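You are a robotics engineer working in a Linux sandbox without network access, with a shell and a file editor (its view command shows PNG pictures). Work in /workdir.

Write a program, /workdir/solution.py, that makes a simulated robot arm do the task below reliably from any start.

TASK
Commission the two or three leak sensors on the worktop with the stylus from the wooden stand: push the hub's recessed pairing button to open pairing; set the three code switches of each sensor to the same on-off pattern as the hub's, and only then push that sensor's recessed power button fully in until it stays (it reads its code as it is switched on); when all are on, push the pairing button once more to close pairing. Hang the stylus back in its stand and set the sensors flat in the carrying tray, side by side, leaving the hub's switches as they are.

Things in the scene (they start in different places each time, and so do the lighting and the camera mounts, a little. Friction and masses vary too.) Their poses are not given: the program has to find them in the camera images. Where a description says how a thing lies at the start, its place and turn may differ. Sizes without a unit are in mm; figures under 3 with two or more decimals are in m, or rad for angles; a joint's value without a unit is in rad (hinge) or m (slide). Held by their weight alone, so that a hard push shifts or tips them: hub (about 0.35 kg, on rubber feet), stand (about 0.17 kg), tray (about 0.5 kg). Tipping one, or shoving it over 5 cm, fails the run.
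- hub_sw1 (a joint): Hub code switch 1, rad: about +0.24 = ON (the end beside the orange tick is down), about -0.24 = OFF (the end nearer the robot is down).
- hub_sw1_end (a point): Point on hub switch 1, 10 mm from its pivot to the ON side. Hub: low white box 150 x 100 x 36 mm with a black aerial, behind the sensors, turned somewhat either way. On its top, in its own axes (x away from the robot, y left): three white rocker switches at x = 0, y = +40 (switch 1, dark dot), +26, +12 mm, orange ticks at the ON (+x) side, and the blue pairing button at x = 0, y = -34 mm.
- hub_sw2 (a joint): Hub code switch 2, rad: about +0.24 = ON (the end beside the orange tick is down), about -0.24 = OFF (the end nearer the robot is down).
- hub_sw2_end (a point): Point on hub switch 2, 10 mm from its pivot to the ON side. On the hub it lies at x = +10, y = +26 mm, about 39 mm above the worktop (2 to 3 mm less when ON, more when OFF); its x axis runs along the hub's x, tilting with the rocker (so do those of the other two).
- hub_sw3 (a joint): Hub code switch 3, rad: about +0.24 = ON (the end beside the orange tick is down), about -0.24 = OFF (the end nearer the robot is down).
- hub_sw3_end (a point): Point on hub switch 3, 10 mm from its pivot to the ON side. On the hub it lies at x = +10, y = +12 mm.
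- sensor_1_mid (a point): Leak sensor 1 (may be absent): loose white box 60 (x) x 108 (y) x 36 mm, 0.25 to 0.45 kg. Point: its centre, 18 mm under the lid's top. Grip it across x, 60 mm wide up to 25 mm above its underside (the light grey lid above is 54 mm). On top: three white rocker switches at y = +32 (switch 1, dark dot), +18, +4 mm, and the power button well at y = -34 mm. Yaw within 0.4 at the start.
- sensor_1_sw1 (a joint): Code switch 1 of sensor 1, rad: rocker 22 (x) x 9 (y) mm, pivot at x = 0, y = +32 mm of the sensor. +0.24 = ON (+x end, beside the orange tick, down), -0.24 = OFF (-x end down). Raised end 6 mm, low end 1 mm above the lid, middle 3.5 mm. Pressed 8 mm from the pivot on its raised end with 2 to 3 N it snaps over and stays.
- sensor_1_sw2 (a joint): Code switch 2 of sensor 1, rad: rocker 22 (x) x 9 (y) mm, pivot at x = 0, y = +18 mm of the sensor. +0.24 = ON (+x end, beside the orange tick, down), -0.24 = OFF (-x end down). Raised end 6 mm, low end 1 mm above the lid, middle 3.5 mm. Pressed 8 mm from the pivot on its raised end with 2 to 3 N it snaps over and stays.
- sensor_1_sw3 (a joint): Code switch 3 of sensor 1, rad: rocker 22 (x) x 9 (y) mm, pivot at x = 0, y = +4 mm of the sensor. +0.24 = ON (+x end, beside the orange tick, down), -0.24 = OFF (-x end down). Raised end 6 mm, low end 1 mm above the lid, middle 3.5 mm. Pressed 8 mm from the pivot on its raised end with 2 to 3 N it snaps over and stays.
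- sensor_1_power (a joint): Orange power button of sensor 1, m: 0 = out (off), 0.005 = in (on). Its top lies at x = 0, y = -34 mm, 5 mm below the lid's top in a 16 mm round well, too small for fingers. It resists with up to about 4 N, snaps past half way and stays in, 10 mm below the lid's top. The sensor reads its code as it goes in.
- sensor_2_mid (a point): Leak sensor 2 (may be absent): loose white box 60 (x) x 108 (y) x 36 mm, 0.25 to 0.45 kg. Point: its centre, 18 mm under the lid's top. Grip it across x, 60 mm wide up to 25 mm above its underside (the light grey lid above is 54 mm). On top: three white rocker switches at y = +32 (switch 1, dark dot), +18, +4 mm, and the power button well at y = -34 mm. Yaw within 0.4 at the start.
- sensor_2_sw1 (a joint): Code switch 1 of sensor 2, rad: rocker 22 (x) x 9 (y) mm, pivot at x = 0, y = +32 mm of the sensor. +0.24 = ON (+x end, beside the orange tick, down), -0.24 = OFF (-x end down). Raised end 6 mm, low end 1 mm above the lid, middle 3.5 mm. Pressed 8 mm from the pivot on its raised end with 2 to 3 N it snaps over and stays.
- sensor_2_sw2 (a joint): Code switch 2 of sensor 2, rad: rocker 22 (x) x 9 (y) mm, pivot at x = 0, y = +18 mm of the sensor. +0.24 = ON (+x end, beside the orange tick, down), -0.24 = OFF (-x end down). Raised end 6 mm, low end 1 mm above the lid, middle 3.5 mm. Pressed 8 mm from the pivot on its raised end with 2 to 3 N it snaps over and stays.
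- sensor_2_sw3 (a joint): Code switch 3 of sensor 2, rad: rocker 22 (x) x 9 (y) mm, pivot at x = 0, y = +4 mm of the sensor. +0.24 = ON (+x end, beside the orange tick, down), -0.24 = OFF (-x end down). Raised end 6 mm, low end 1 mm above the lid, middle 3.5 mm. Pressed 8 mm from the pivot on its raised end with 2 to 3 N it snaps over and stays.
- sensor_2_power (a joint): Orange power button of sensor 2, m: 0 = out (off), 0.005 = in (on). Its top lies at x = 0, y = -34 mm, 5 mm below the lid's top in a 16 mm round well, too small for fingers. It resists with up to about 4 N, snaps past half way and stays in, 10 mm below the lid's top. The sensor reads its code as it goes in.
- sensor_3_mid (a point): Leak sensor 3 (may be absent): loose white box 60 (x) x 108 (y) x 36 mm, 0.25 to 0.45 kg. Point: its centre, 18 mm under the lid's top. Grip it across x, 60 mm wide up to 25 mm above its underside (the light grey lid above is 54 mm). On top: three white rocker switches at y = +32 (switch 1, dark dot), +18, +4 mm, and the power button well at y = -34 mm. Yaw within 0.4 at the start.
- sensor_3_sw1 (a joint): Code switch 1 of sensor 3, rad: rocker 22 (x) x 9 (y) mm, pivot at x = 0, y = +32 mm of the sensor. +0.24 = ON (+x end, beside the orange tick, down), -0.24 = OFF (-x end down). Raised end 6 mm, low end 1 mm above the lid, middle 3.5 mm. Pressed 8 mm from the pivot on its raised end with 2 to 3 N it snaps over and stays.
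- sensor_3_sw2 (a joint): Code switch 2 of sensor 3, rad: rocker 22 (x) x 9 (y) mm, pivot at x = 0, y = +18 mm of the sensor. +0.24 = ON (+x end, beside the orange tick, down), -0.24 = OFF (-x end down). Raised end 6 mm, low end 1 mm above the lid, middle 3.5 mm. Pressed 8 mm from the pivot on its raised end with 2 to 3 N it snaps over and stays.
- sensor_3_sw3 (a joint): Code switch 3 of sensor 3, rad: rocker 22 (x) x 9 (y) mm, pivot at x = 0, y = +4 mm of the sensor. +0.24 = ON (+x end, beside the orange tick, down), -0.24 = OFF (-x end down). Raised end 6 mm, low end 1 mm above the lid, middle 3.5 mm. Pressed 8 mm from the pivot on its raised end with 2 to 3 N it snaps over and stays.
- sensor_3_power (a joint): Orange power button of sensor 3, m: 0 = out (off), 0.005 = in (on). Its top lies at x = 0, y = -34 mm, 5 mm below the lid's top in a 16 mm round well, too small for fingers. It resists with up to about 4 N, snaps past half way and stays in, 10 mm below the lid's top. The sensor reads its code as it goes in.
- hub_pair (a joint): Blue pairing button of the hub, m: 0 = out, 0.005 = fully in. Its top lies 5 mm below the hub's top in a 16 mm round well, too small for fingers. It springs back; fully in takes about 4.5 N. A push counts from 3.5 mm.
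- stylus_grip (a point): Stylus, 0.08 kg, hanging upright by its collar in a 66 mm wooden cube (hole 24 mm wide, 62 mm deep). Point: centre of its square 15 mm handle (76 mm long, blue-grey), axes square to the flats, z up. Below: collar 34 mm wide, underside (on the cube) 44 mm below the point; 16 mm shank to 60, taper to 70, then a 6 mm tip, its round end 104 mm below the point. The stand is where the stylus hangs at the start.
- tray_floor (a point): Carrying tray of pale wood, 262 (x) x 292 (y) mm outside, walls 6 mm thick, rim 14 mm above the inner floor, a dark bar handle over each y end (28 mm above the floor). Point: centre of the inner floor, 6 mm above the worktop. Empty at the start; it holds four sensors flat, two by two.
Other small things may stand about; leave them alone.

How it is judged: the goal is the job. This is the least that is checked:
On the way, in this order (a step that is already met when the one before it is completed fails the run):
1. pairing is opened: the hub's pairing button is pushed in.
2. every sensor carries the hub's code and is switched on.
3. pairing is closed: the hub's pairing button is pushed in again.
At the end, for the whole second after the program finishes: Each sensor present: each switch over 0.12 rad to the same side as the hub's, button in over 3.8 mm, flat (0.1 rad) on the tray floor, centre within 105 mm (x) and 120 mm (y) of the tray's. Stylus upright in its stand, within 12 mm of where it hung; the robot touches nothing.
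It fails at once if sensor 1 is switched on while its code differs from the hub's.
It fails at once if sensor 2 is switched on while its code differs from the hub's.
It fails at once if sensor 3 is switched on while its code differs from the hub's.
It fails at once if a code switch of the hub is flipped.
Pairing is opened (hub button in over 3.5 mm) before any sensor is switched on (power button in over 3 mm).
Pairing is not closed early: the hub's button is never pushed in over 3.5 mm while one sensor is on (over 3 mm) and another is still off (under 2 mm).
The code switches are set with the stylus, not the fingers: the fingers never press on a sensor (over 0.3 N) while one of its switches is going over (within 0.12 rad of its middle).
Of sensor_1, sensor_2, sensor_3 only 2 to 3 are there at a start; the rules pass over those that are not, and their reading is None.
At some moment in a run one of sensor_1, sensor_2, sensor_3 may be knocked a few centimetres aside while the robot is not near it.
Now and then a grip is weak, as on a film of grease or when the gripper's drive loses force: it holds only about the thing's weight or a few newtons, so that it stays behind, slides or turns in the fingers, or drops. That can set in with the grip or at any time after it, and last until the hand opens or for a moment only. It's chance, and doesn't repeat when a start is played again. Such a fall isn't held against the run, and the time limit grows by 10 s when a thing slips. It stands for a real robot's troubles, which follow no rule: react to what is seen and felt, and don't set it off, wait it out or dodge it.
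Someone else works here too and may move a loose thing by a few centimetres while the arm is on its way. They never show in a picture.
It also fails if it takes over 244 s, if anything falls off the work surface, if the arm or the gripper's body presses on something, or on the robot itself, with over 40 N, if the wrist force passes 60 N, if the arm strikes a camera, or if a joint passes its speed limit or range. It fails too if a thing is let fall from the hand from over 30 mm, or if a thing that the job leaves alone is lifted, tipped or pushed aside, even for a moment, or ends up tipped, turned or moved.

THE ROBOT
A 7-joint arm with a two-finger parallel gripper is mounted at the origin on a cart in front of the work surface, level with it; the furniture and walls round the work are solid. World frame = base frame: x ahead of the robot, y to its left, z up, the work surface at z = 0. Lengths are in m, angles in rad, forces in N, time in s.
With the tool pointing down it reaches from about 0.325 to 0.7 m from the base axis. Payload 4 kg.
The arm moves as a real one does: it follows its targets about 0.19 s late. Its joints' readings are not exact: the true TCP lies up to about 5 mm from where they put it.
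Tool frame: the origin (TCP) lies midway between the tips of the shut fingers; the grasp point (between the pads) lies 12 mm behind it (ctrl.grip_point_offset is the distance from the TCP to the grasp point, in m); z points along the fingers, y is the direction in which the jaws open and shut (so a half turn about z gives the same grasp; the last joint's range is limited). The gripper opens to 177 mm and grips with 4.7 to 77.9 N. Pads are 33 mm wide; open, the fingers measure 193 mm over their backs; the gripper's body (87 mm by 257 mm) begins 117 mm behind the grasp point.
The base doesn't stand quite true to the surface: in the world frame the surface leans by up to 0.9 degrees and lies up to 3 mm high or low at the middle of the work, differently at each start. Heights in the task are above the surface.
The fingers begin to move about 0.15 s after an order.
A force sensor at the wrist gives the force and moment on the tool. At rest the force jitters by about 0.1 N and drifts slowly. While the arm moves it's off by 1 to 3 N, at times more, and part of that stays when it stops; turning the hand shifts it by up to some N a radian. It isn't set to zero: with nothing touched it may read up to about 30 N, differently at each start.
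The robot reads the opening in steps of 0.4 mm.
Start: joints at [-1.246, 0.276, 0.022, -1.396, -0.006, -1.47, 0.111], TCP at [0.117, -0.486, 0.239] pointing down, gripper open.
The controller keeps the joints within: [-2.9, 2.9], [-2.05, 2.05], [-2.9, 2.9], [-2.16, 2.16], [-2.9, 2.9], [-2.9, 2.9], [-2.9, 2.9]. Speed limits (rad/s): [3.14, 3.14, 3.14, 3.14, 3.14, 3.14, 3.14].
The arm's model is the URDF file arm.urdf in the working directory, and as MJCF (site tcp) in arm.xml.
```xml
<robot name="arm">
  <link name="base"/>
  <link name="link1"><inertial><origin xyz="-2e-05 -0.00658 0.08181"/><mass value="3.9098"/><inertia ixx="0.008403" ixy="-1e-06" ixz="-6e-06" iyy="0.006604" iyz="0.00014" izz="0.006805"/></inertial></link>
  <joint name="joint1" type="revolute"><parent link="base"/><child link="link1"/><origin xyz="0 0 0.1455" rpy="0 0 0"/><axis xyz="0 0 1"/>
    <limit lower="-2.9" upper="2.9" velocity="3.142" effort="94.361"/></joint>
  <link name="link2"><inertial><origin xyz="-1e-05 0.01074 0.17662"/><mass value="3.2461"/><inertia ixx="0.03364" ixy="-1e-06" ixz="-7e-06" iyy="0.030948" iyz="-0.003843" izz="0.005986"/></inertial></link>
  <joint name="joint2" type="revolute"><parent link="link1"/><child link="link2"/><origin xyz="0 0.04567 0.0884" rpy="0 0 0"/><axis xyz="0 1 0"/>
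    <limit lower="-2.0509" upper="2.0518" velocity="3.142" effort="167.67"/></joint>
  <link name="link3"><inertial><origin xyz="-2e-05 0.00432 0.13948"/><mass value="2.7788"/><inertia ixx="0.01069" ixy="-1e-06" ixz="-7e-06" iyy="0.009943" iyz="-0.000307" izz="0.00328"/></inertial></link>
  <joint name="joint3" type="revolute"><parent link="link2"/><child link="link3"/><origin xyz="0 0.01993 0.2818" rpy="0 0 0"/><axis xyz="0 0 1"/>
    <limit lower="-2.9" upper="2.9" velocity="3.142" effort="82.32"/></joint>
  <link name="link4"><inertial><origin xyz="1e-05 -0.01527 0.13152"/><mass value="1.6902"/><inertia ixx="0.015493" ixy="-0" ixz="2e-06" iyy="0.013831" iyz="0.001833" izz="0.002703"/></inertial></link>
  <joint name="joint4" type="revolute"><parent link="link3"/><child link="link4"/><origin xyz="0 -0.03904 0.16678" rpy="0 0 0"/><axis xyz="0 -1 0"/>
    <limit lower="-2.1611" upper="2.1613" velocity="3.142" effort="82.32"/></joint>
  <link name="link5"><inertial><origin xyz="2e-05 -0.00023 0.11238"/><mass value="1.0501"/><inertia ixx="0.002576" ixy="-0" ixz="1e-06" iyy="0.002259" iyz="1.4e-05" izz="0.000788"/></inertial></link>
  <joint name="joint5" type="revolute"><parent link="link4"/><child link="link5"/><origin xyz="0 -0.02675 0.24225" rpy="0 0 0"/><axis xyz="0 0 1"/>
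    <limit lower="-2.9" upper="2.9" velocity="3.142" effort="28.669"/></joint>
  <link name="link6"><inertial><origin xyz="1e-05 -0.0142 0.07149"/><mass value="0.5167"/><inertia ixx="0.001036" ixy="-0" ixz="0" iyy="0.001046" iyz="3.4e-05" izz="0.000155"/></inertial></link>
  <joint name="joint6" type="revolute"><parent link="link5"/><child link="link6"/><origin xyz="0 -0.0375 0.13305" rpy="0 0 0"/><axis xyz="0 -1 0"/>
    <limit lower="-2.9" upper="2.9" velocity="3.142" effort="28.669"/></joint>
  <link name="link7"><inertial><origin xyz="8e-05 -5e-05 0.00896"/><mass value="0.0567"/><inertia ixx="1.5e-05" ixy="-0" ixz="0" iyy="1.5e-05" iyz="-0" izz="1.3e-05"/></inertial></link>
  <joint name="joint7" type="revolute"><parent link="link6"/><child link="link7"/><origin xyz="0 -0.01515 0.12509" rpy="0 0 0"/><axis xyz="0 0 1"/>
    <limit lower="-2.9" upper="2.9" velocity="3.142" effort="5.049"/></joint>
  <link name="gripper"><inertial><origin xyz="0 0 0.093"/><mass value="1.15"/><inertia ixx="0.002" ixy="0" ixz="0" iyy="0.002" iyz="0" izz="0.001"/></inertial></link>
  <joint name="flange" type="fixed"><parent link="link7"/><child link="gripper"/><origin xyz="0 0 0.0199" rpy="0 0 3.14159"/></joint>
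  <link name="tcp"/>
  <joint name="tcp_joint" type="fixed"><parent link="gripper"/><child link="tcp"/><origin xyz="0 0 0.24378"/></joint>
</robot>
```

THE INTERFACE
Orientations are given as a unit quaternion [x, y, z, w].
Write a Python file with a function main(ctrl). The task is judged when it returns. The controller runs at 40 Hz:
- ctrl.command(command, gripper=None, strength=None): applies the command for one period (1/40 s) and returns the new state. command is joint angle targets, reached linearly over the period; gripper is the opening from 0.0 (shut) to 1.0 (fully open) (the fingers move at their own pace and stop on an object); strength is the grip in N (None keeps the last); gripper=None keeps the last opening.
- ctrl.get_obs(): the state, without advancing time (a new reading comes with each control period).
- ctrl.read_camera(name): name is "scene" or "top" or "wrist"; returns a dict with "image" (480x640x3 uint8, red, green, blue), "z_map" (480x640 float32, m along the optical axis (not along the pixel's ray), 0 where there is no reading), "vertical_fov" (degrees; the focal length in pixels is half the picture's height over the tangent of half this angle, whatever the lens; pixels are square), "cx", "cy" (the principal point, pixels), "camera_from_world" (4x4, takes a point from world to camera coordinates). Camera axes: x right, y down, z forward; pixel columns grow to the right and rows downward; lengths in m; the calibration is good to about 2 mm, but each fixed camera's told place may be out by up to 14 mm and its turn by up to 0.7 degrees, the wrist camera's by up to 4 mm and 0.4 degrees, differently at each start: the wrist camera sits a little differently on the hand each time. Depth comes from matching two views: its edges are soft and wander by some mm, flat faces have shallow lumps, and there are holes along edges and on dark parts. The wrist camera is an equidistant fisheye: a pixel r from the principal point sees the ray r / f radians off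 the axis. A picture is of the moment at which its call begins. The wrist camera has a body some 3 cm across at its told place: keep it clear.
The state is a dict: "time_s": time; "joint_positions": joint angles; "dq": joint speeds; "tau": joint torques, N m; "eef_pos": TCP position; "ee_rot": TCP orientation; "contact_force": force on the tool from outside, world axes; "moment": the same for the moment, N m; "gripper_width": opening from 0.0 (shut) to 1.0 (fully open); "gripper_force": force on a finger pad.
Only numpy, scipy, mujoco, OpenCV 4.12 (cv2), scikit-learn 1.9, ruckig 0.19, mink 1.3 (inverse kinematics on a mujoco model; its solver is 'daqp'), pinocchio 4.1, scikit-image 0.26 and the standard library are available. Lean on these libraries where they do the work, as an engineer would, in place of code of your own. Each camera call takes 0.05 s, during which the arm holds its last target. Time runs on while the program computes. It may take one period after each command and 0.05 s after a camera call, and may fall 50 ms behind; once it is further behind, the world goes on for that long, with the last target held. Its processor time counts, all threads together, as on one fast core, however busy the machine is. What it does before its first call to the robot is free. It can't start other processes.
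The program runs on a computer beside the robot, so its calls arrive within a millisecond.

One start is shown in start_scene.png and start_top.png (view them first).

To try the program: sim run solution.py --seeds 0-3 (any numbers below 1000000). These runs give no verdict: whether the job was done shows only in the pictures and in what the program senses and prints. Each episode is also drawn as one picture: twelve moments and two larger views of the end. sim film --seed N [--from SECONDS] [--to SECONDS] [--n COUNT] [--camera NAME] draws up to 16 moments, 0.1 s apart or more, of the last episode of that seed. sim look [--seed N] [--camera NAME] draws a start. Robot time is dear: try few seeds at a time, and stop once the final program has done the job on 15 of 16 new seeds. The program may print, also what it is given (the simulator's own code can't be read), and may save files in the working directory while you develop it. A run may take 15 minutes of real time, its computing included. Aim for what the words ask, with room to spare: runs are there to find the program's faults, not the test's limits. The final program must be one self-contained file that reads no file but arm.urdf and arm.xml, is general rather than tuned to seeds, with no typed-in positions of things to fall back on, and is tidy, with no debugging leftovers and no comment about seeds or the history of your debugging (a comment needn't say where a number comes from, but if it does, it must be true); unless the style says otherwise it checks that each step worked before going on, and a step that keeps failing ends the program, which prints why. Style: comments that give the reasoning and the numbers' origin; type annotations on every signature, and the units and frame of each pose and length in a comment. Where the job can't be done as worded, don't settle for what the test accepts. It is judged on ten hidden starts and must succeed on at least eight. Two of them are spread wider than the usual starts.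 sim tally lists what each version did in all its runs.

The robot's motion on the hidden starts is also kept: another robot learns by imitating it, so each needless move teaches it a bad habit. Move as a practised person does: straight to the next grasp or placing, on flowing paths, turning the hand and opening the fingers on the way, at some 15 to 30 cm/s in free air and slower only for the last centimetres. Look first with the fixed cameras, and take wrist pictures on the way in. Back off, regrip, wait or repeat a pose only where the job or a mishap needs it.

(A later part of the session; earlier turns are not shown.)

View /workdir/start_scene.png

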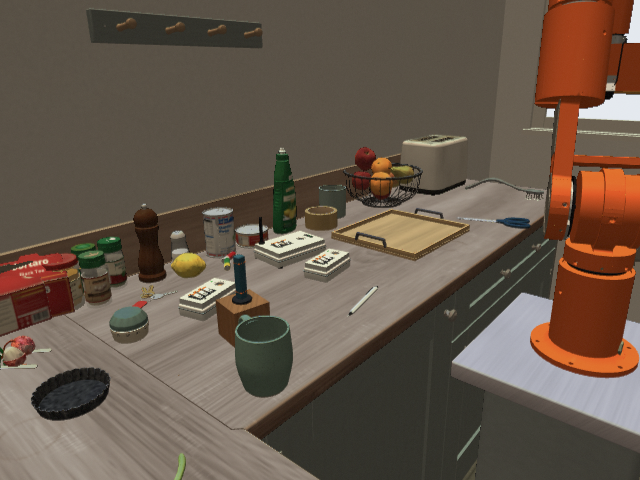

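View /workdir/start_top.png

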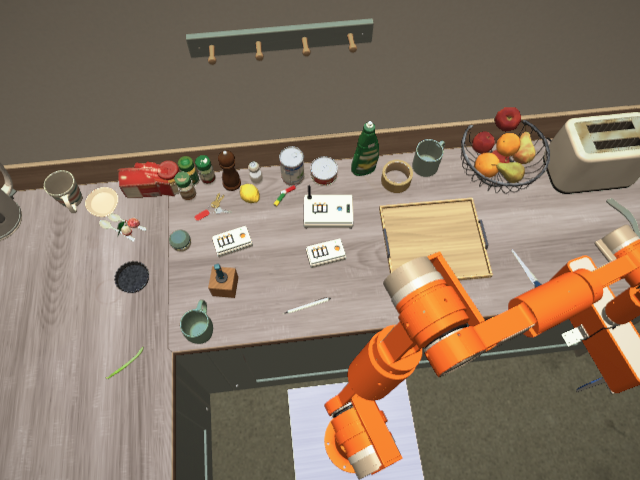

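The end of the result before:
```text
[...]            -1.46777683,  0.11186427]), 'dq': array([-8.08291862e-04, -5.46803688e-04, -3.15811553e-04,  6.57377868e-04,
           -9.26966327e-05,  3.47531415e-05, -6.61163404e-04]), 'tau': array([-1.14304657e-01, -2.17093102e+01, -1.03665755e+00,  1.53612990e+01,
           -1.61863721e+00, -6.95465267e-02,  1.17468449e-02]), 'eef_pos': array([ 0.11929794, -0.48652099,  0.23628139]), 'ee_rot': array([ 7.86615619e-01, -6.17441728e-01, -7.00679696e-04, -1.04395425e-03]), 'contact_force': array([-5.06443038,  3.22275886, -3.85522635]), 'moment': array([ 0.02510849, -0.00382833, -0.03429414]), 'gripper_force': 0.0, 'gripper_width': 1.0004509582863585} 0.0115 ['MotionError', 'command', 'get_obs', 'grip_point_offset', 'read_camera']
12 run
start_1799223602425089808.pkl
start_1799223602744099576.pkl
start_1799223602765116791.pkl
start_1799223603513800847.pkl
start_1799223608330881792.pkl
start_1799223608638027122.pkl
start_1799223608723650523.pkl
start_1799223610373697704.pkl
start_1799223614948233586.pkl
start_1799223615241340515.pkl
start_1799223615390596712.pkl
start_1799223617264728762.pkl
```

```bash
cd /workdir; cat > dev/v1.py <<'E'
import pickle,glob,numpy as np,cv2
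from scipy.spatial.transform import Rotation as Ro
np.set_printoptions(precision=4,suppress=True,linewidth=150)
fs=sorted(glob.glob('data/start_*.pkl'))
for f in fs[:4]:
    d=pickle.load(open(f,'rb'))
    o=d['obs'];T=np.eye(4);T[:3,:3]=Ro.from_quat(o['ee_rot']).as_matrix();T[:3,3]=o['eef_pos']
    for n in ('top','scene','wrist'):
        c=d[n];W=np.linalg.inv(c['camera_from_world'])
        print(n,c['vertical_fov'],c['cx'],c['cy'],W[:3,3], c.keys() if f==fs[0] else '')
    print(np.linalg.inv(T)@W)
d=pickle.load(open(fs[0],'rb'))
rows=[]
for n in ('top','scene','wrist'):
    z=d[n]['z_map'];print(n,np.percentile(z[z>0],[0,5,50,95]))
    v=cv2.applyColorMap(np.uint8(np.clip(z/(1.8 if n!='wrist' else .6),0,1)*255),cv2.COLORMAP_TURBO);v[z==0]=0
    rows.append(np.vstack([d[n]['image'][...,::-1],v]))
cv2.imwrite('m.png',np.hstack(rows))
E
python dev/v1.py
```

View /workdir/m.png

```text
top 47.86722737991084 319.63284326938395 241.83796647199048 [-0.1307  0.1005  1.4757] dict_keys(['image', 'z_map', 'vertical_fov', 'cx', 'cy', 'camera_from_world'])
scene 52.88357291547291 325.45388990312733 233.34145871128837 [-0.1069  0.7786  0.4253] dict_keys(['image', 'z_map', 'vertical_fov', 'cx', 'cy', 'camera_from_world'])
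wrist 65.70646984690485 322.4935141553394 239.97327206622762 [ 0.1181 -0.5537  0.4607] dict_keys(['image', 'z_map', 'vertical_fov', 'cx', 'cy', 'camera_from_world'])
[[ 0.0004 -0.981  -0.1941  0.0661]
 [ 1.      0.0006 -0.0013  0.0173]
 [ 0.0014 -0.1941  0.981  -0.2239]
 [ 0.      0.      0.      1.    ]]
top 47.86722737991084 319.63284326938395 241.83796647199048 [-0.1269  0.0913  1.4924] 
scene 52.88357291547291 325.45388990312733 233.34145871128837 [-0.1139  0.7625  0.4342] 
wrist 65.70646984690485 322.4935141553394 239.97327206622762 [ 0.1183 -0.5535  0.4605] 
[[ 0.0005 -0.981  -0.1942  0.0661]
 [ 1.      0.0007 -0.0013  0.0173]
 [ 0.0015 -0.1942  0.981  -0.2239]
 [ 0.      0.      0.      1.    ]]
top 47.86722737991084 319.63284326938395 241.83796647199048 [-0.0981  0.1194  1.4636] 
scene 52.88357291547291 325.45388990312733 233.34145871128837 [-0.0806  0.7819  0.4297] 
wrist 65.70646984690485 322.4935141553394 239.97327206622762 [ 0.116  -0.554   0.4605] 
[[ 0.0005 -0.981  -0.1941  0.0661]
 [ 1.      0.0007 -0.0013  0.0173]
 [ 0.0015 -0.1941  0.981  -0.2239]
 [ 0.      0.      0.      1.    ]]
top 47.86722737991084 319.63284326938395 241.83796647199048 [-0.1057  0.1136  1.4706] 
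scene 52.88357291547291 325.45388990312733 233.34145871128837 [-0.1054  0.7572  0.437 ] 
wrist 65.70646984690485 322.4935141553394 239.97327206622762 [ 0.1183 -0.5553  0.4599] 
[[ 0.0004 -0.981  -0.1941  0.0661]
 [ 1.      0.0007 -0.0013  0.0173]
 [ 0.0014 -0.1941  0.981  -0.2239]
 [ 0.      0.      0.      1.    ]]
top [0.7677 0.9511 1.5707 2.3051]
scene [0.5275 0.6089 0.9617 2.2383]
wrist [0.05   0.0507 0.4942 1.4417]
```

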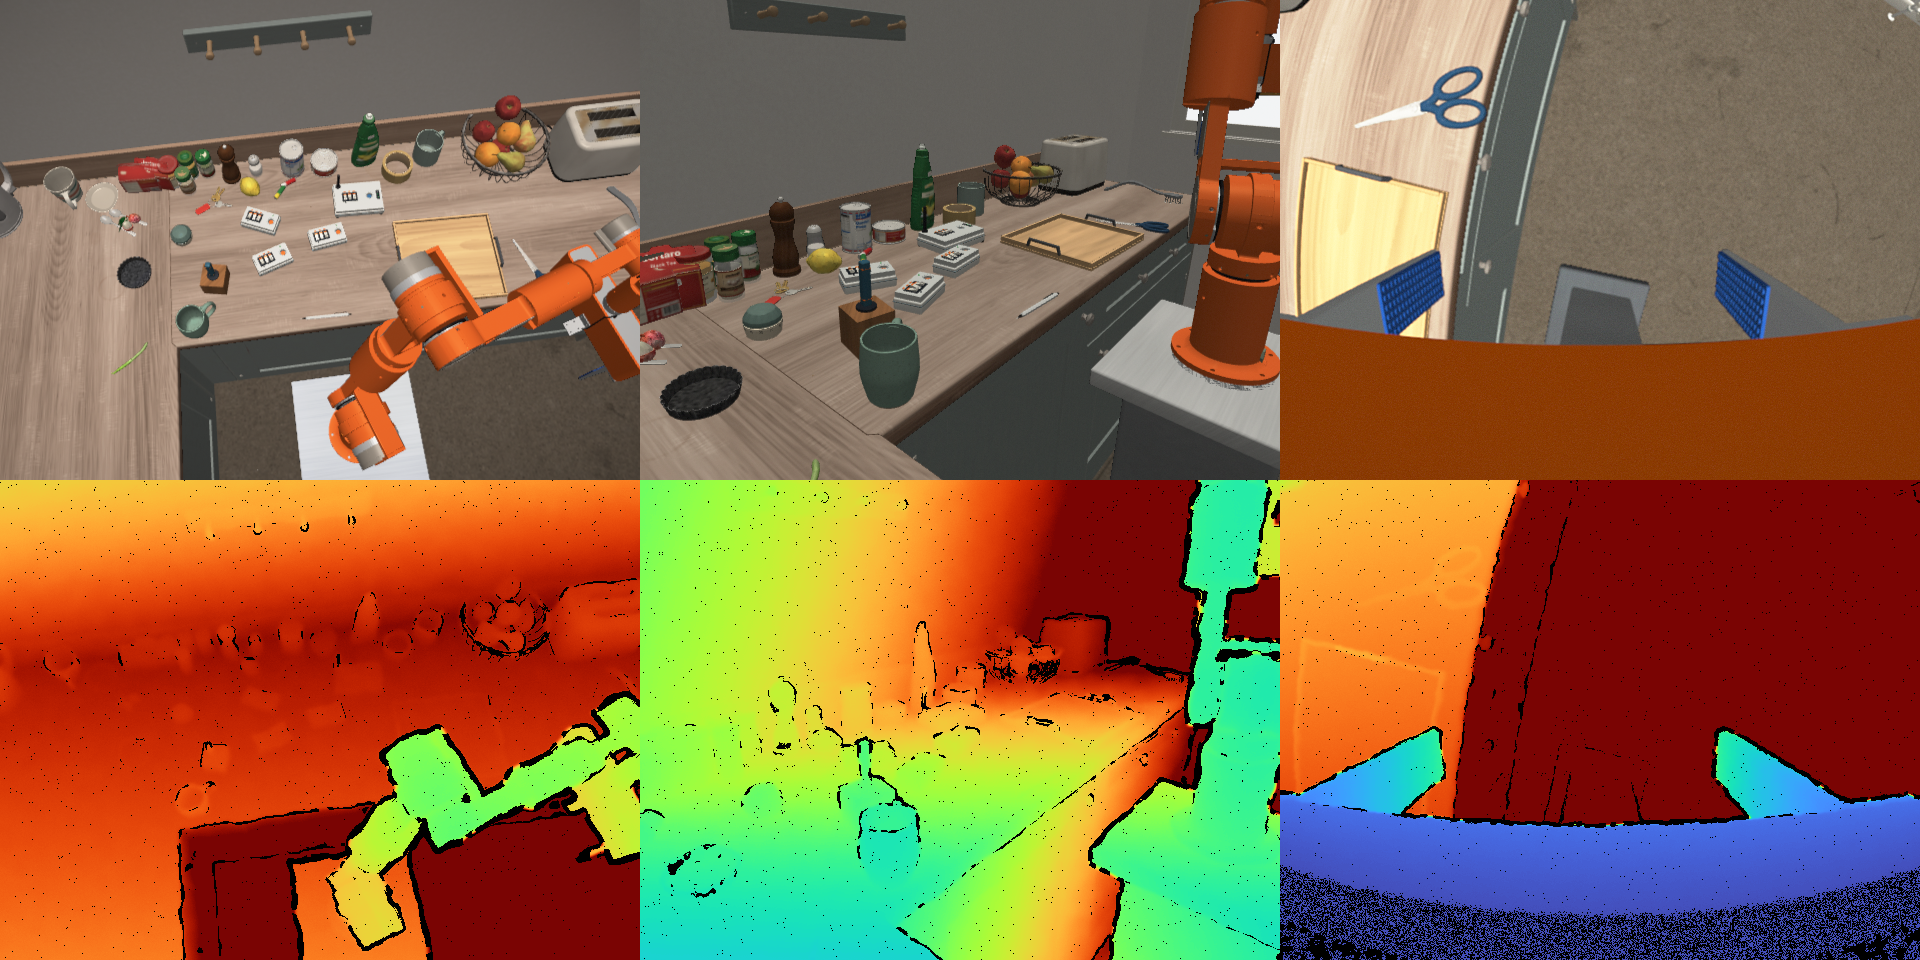

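```bash
cd /workdir; cat > dev/common.py <<'E'
import pickle,glob,numpy as np,cv2
from scipy.spatial.transform import Rotation as Ro
np.set_printoptions(precision=4,suppress=True,linewidth=170)
def rays(c,fish):
    f=240/np.tan(np.radians(c['vertical_fov'])/2)
    u,v=np.meshgrid((np.arange(640)-c['cx'])/f,(np.arange(480)-c['cy'])/f)
    if fish:
        r=np.hypot(u,v)+1e-9;k=np.tan(r)/r;u=u*k;v=v*k
    return np.stack([u,v,np.ones_like(u)],-1)
def cloud(c,fish=False):
    W=np.linalg.inv(c['camera_from_world'])
    P=rays(c,fish)*c['z_map'][...,None]
    return P@W[:3,:3].T+W[:3,3]
def proj(c,P,fish=False):
    T=c['camera_from_world'];p=P@T[:3,:3].T+T[:3,3]
    f=240/np.tan(np.radians(c['vertical_fov'])/2)
    u=p[...,0]/p[...,2];v=p[...,1]/p[...,2]
    if fish:
        r=np.hypot(u,v)+1e-9;k=np.arctan(r)/r;u=u*k;v=v*k
    return np.stack([u*f+c['cx'],v*f+c['cy']],-1)
E
cat > dev/v2.py <<'E'
import sys;sys.path.insert(0,'dev')
from common import *
fs=sorted(glob.glob('data/start_*.pkl'))
out=[]
for f in fs[:3]:
    d=pickle.load(open(f,'rb'));c=d['top']
    P=cloud(c);ok=(c['z_map']>0)&(P[...,0]>.3)&(P[...,0]<.8)&(abs(P[...,1])<.6)&(abs(P[...,2])<.03)
    p=P[ok]
    for t in (.01,.005,.004,.003):
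        A=np.c_[p[:,:2],np.ones(len(p))];k=np.linalg.lstsq(A,p[:,2],rcond=None)[0];r=P[ok][:,2]-np.c_[P[ok][:,:2],np.ones(ok.sum())]@k;p=P[ok][abs(r)<t]
    print(k,r[abs(r)<.006].std())
    H=P[...,2]-P[...,0]*k[0]-P[...,1]*k[1]-k[2]
    X,Y=np.meshgrid(np.arange(.9,.2,-.0015),np.arange(.65,-.6,-.0015),indexing='ij')
    uv=proj(c,np.stack([X,Y,X*k[0]+Y*k[1]+k[2]+.036],-1)).astype(np.float32)
    im=cv2.remap(c['image'][...,::-1],uv[...,0],uv[...,1],cv2.INTER_CUBIC)
    h=cv2.remap(H.astype(np.float32),uv[...,0],uv[...,1],cv2.INTER_NEAREST)
    hv=cv2.applyColorMap(np.uint8(np.clip((h+.01)/.1,0,1)*255),cv2.COLORMAP_TURBO)
    for x in np.arange(.3,.9,.1): cv2.putText(im,f'{x:.1f}',(0,int((.9-x)/.0015)),0,.4,(0,255,255))
    for y in np.arange(-.5,.65,.1): cv2.putText(im,f'|{y:.1f}',(int((.65-y)/.0015),460),0,.4,(0,255,255))
    out.append(np.hstack([im,hv]))
cv2.imwrite('m.png',np.vstack(out))
E
python dev/v2.py
```

View /workdir/m.png

```text
[ 0.0133 -0.0066 -0.0091] 0.0030995480826631616
[0.0076 0.0128 0.0065] 0.00309782958804933
[-0.0091  0.0052  0.0034] 0.003103063976236547
```

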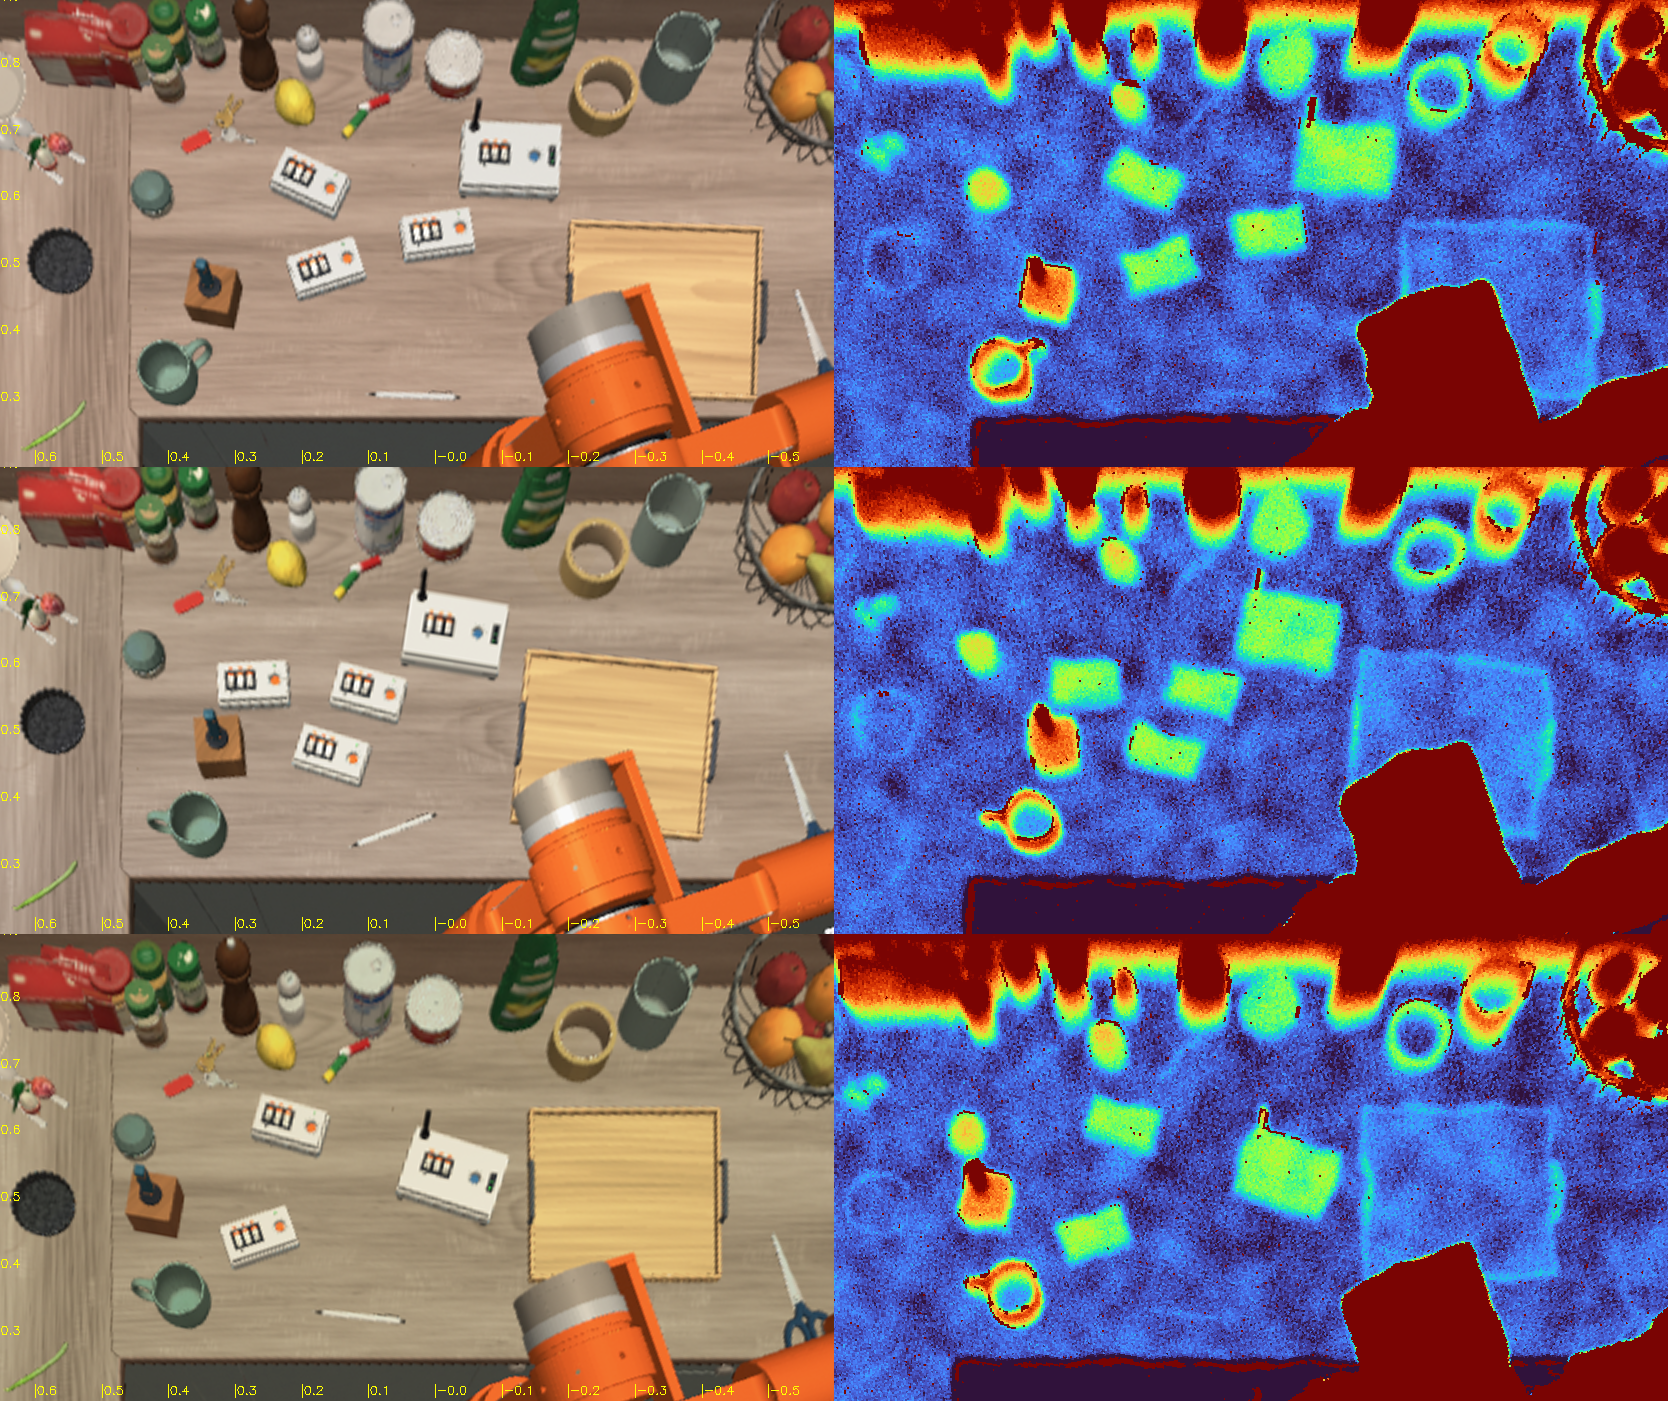

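```bash
cd /workdir; cat > dev/v3.py <<'E'
import sys;sys.path.insert(0,'dev')
from common import *
fs=sorted(glob.glob('data/start_*.pkl'))
out=[]
for f in fs[:2]:
    d=pickle.load(open(f,'rb'))
    out.append(np.hstack([cv2.resize(d['top']['image'][170:310,150:400,::-1],None,fx=4,fy=4,interpolation=cv2.INTER_CUBIC),cv2.resize(d['scene']['image'][200:340,140:390,::-1],None,fx=4,fy=4,interpolation=cv2.INTER_CUBIC)]))
    for n in ('top','scene'):
        c=d[n];P=cloud(c);ok=c['z_map']>0
        for y0 in np.arange(-.5,.5,.1):
            m=ok&(P[...,1]>y0)&(P[...,1]<y0+.1)&(P[...,0]>.68)&(P[...,0]<.83)&(P[...,2]<.4)
            if m.sum(): 
                p=P[m];t=p[p[:,2]>np.percentile(p[:,2],99)];print(n,round(y0,1),t.mean(0))
        m=ok&(P[...,2]>.25)&(P[...,2]<.45)&(P[...,0]>.7)&(abs(P[...,1])<.4);print('wall',np.percentile(P[m][:,0],[1,50]))
cv2.imwrite('m.png',np.vstack(out))
E
python dev/v3.py; python -c "
import mink,ruckig,inspect;print(inspect.signature(mink.solve_ik));print(inspect.signature(mink.FrameTask.__init__))"
```

View /workdir/m.png

```text
top -0.5 [ 0.7255 -0.4935  0.1044]
top -0.4 [ 0.7781 -0.3458  0.0826]
top -0.3 [ 0.797  -0.2269  0.0616]
top -0.2 [ 0.8149 -0.1616  0.2251]
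top -0.1 [ 0.7304 -0.0601  0.0442]
top -0.0 [0.8048 0.0711 0.1117]
top 0.1 [0.8144 0.1176 0.0942]
top 0.2 [0.8071 0.2611 0.1604]
top 0.3 [0.7991 0.387  0.1094]
top 0.4 [0.8125 0.4488 0.1105]
wall [0.8698 0.8774]
scene -0.5 [ 0.7343 -0.4884  0.1173]
scene -0.4 [ 0.8155 -0.3101  0.0888]
scene -0.3 [ 0.8044 -0.297   0.0877]
scene -0.2 [ 0.8174 -0.1431  0.2343]
scene -0.1 [ 0.7371 -0.0713  0.0883]
scene -0.0 [0.8153 0.0731 0.1142]
scene 0.1 [0.8123 0.1118 0.1135]
scene 0.2 [0.8132 0.2769 0.1649]
scene 0.3 [0.8038 0.3025 0.1467]
scene 0.4 [0.8219 0.4817 0.1151]
wall [0.8649 0.8711]
top -0.5 [ 0.733  -0.495   0.1191]
top -0.4 [ 0.8036 -0.3564  0.0843]
top -0.3 [ 0.7757 -0.2557  0.0562]
top -0.2 [ 0.8203 -0.152   0.2339]
top -0.1 [ 0.7668 -0.0294  0.0554]
top -0.0 [0.8095 0.0816 0.123 ]
top 0.1 [0.819  0.1062 0.1221]
top 0.2 [0.8161 0.274  0.1771]
top 0.3 [0.8145 0.3711 0.1203]
top 0.4 [0.8011 0.4364 0.1261]
wall [0.8782 0.8854]
scene -0.5 [ 0.7112 -0.4955  0.0896]
scene -0.4 [ 0.7653 -0.3262  0.0643]
scene -0.3 [ 0.8256 -0.2088  0.0862]
scene -0.2 [ 0.8142 -0.1472  0.2078]
scene -0.1 [ 0.7992 -0.0871  0.0422]
scene -0.0 [0.8219 0.0794 0.0966]
scene 0.1 [0.8158 0.1087 0.0959]
scene 0.2 [0.8071 0.2761 0.1514]
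scene 0.3 [0.8012 0.3017 0.1322]
scene 0.4 [0.8213 0.4877 0.1057]
wall [0.8628 0.869 ]
(configuration: mink.configuration.Configuration, tasks: Sequence[mink.tasks.task.BaseTask], dt: float, solver: str, damping: float = 1e-12, safety_break: bool = False, limits: Optional[Sequence[mink.limits.limit.Limit]] = None, constraints: Optional[Sequence[mink.tasks.task.Task]] = None, **kwargs) -> numpy.ndarray
(self, frame_name: 'str | int', frame_type: 'str', position_cost: 'npt.ArrayLike', orientation_cost: 'npt.ArrayLike', gain: 'float' = 1.0, lm_damping: 'float' = 0.0)
```

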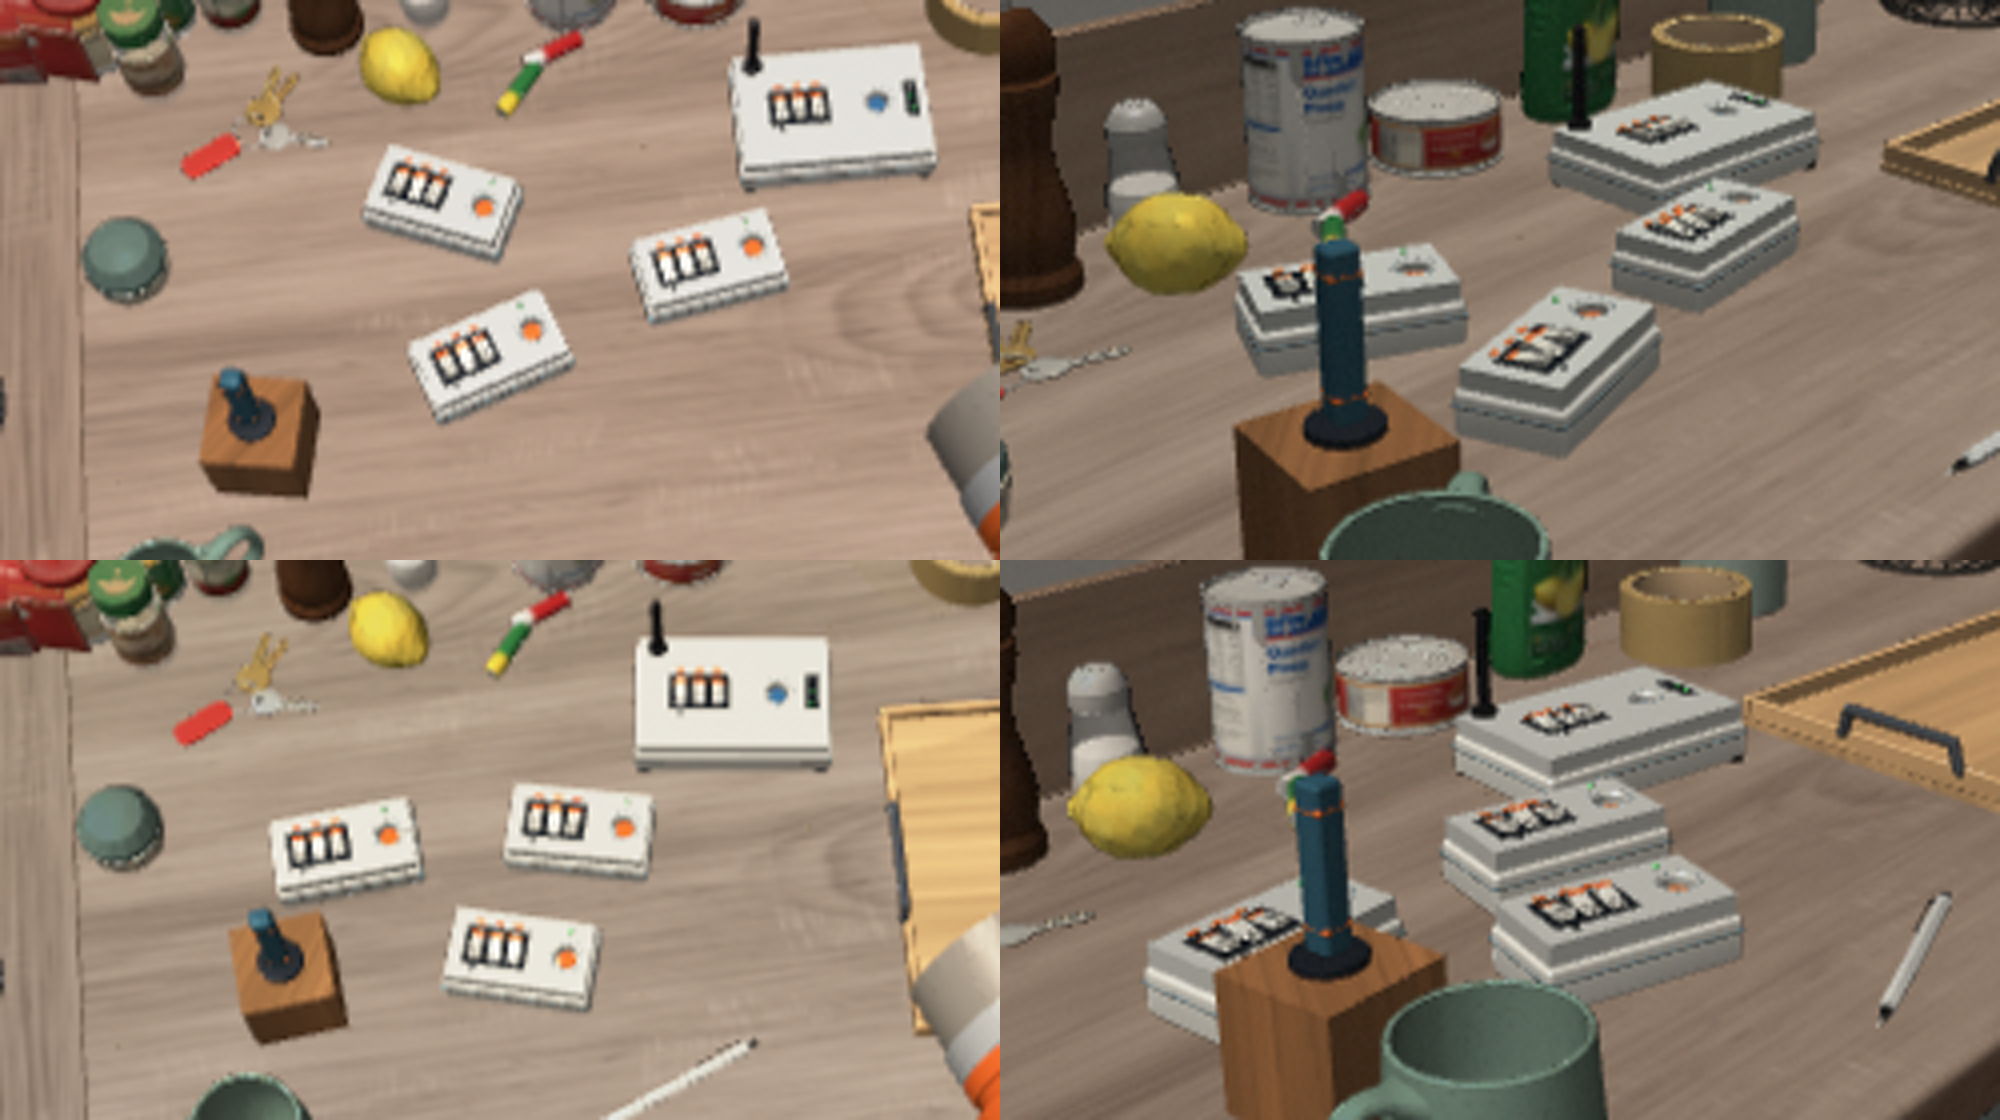

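```bash
cd /workdir; cat > dev/probe1.py <<'E'
import pickle,time,numpy as np,cv2,mujoco,mink,ruckig
from scipy.spatial.transform import Rotation as Ro
np.set_printoptions(precision=4,suppress=True,linewidth=170)
DT=.025
def rays(c,fish):
    f=240/np.tan(np.radians(c['vertical_fov'])/2)
    u,v=np.meshgrid((np.arange(640)-c['cx'])/f,(np.arange(480)-c['cy'])/f)
    if fish:
        r=np.hypot(u,v)+1e-9;k=np.tan(r)/r;u=u*k;v=v*k
    return np.stack([u,v,np.ones_like(u)],-1)
def cloud(c,fish=False):
    W=np.linalg.inv(c['camera_from_world'])
    return (rays(c,fish)*c['z_map'][...,None])@W[:3,:3].T+W[:3,3]
def rot(h,l): return Ro.from_euler('ZY',[h,l]).as_matrix()@np.diag([1.,-1,-1])
model=mujoco.MjModel.from_xml_path('/workdir/arm.xml')
class Arm:
    def __init__(s,ctrl):
        s.c=ctrl;s.o=ctrl.get_obs();s.cfg=mink.Configuration(model);s.cfg.update(s.o['joint_positions'])
        s.t=mink.FrameTask('tcp','site',1.,.3);s.p=mink.PostureTask(model,cost=np.array([0,0,1e-3,0,0,0,0]),gain=.02);s.p.set_target(np.zeros(7))
        R=Ro.from_quat(s.o['ee_rot']).as_matrix()
        s.pose=np.r_[s.o['eef_pos'],np.arctan2(R[1,0],R[0,0]),0];s.log=[];s.pics=[];s.g=None;s.st=None
    def step(s,pose):
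        s.t.set_target(mink.SE3.from_rotation_and_translation(mink.SO3.from_matrix(rot(*pose[3:])),pose[:3]))
        for _ in range(2): s.cfg.integrate_inplace(mink.solve_ik(s.cfg,[s.t,s.p],DT,'daqp',damping=1e-9),DT)
        s.o=s.c.command(s.cfg.q,s.g,s.st);s.pose=pose;s.log.append((pose.copy(),s.cfg.q.copy(),s.o))
    def wait(s,t):
        for _ in range(int(t/DT)): s.step(s.pose)
    def pic(s,tag,n='wrist'):
        c=s.c.read_camera(n);s.pics.append((tag,c,s.o));return c
    def move(s,goal,v=.25,pics=(),stop=None):
        a=s.pose.copy();d=np.array(goal)-a;L=max(np.linalg.norm(d[:3]),.2*abs(d[3]),.3*abs(d[4]),1e-6)
        i=ruckig.InputParameter(1);i.target_position=[L];i.max_velocity=[v];i.max_acceleration=[.7];i.max_jerk=[4]
        tr=ruckig.Trajectory(1);ruckig.Ruckig(1).calculate(i,tr);pics=list(pics);t=0
        while t<tr.duration:
            t+=DT;u=tr.at_time(min(t,tr.duration))[0][0]/L;s.step(a+d*u)
            if pics and u>pics[0]: pics.pop(0);s.pic('mv')
            if stop and stop(): return
def main(ctrl):
    A=Arm(ctrl)
    try: run(A)
    finally: pickle.dump((A.log,A.pics),open('/workdir/data/probe1.pkl','wb'))
def run(A):
    L=np.radians(20);H=-np.pi/2
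    A.pic('top','top')
    A.g=.35
    A.move([.47,-.2,.22,H,L],pics=[.8])
    A.move([.5,.3,.21,H,L],pics=[.15,.3,.45,.6,.8])
    A.wait(.5);c=A.pic('stand')
    P=cloud(c,True);im=c['image'].astype(int)
    m=(im[...,2]>im[...,0]+15)&(im[...,1]>im[...,0]+10)&(P[...,2]>.13)&(P[...,2]<.165)&(c['z_map']>0)
    p=P[m];top=np.percentile(p[:,2],90);q=p[p[:,2]>top-.003];ctr=np.median(q,0);print(len(q),ctr)
    r=cv2.minAreaRect(q[:,:2].astype(np.float32)*1000);print(r)
    h=(np.radians(r[2])+np.pi/4)%(np.pi/2)-np.pi/4+H
    z=rot(h,L)[:,2];g=np.r_[ctr[:2],ctr[2]-.05]+z*.0115
    A.move([*(g+[0,0,.06]),h,L]);A.wait(.4);A.pic('pre')
    A.move([*g,h,L],.1);A.wait(.4);A.pic('at')
    A.g=0;A.st=60;A.wait(1.2);A.pic('grip');print(A.o['gripper_width']*177,A.o['gripper_force'])
    A.move([*(g+[0,0,.09]),h,L],.15);A.wait(.4);A.pic('lift')
    zz=g[2]-(ctr[2]-.142)
    for nm,x,y in (('hub',.64,-.065),('s1',.555,.10),('s2',.465,.155),('s3',.57,.275)):
        A.move([x,y,zz+.11,H,L],pics=[.6]);A.wait(.5);A.pic(nm+'_hi')
        A.move([x,y,zz+.062,H,L],.15,pics=[.5]);A.wait(.5);A.pic(nm+'_lo');A.pic(nm+'_lo2')
        if nm=='s2':
            for d in ([.001,0,0],[.001,0,0],[.001,0,0],[-.002,0,0],[0,.001,0],[0,.002,0],[0,-.002,0]):
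                A.move(A.pose+np.r_[d,0,0]);A.wait(.4)
            A.move([x+.005,y-.02,zz+.062,H,L]);A.wait(.3)
            f0=A.o['contact_force'][2]
            A.move([x+.005,y-.02,zz+.02,H,L],.012,stop=lambda:A.o['contact_force'][2]-f0>5);A.wait(.6);A.pic('touch')
        A.move([x,y,zz+.11,H,L],.15)
E
sim run dev/probe1.py --seeds 2
```

```text
seed 2: stopped at 36.53 s: the program stopped with an error, or used up its computing time (36.53 s)
  peaks (forces smoothed over 0.04 s; joint_speed as a share of its limit): {'wrist_N': 11.51, 'joint_speed': 0.21}; upsets: ['sensor_1 was moved 19 mm at 12.3 s']
  printed:
    Traceback (most recent call last):
      File "/workdir/dev/probe1.py", line 41, in main
        finally: pickle.dump((A.log,A.pics),open('/workdir/data/probe1.pkl','wb'))
                 ~~~~~~~~~~~^^^^^^^^^^^^^^^^^^^^^^^^^^^^^^^^^^^^^^^^^^^^^^^^^^^^^^
    OSError: [Errno 27] File too large
    162 [0.4695 0.3203 0.1499]
    ((502.5414123535156, 317.9607238769531), (12.423847198486328, 78.07935333251953), 83.81668853759766)
    15.445095828635852 59.99860686829379
seed 2 drawn, picture: /workdir/pics/film_13_2.png
1 run
```

View /workdir/pics/film_13_2.png

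```bash
cd /workdir; ls -la data/probe1.pkl; df -h . | tail -1
```

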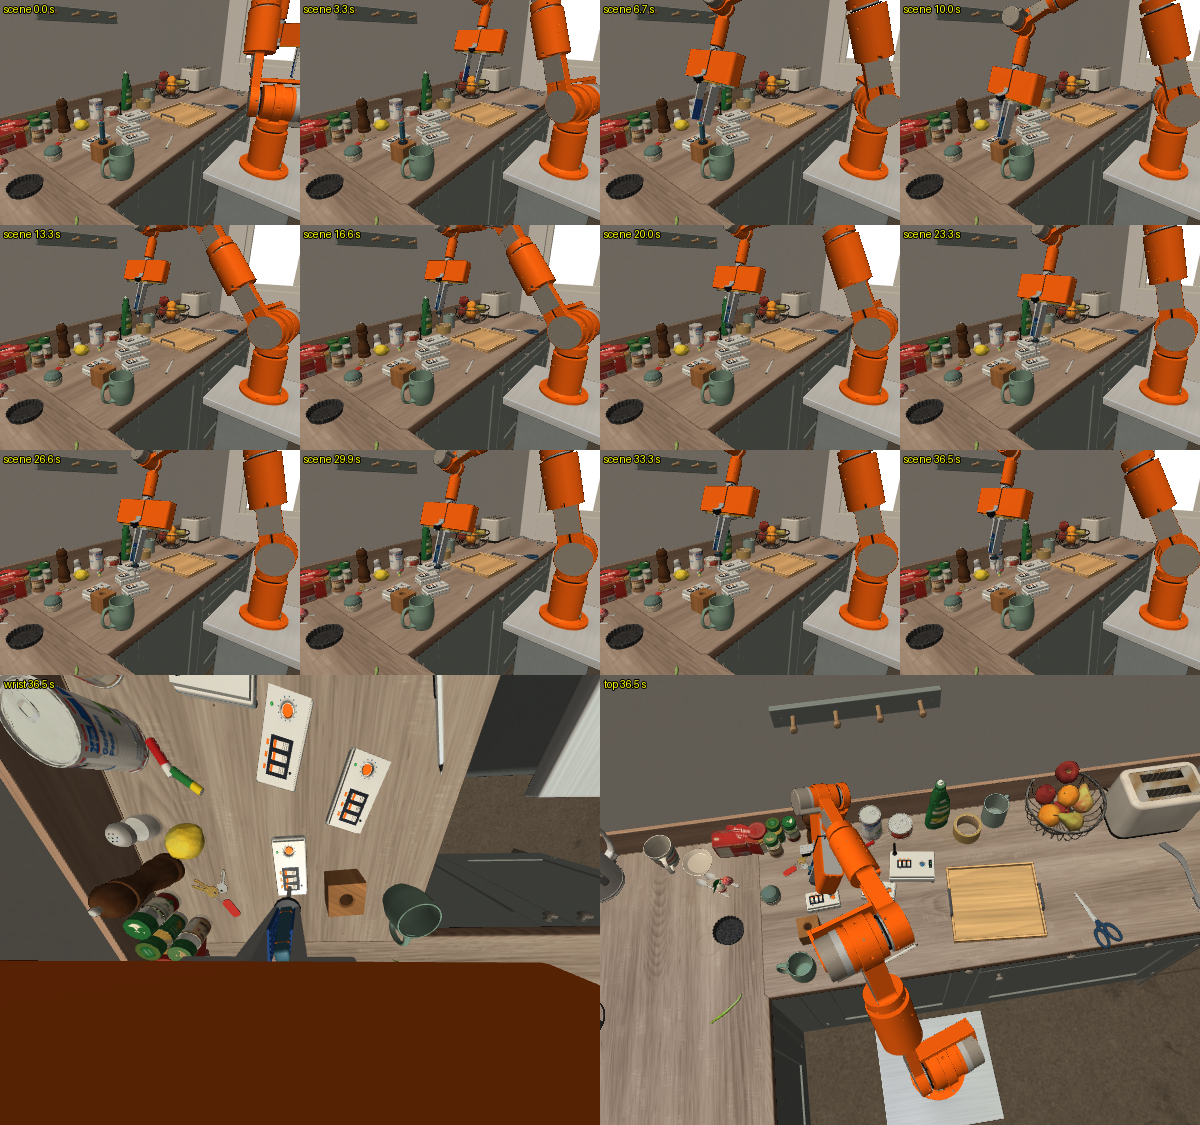

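```text
-rw-r--r-- 1 agent agent 67108864 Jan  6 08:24 data/probe1.pkl
/dev/vda        252G  2.5G   79G   4% /
```

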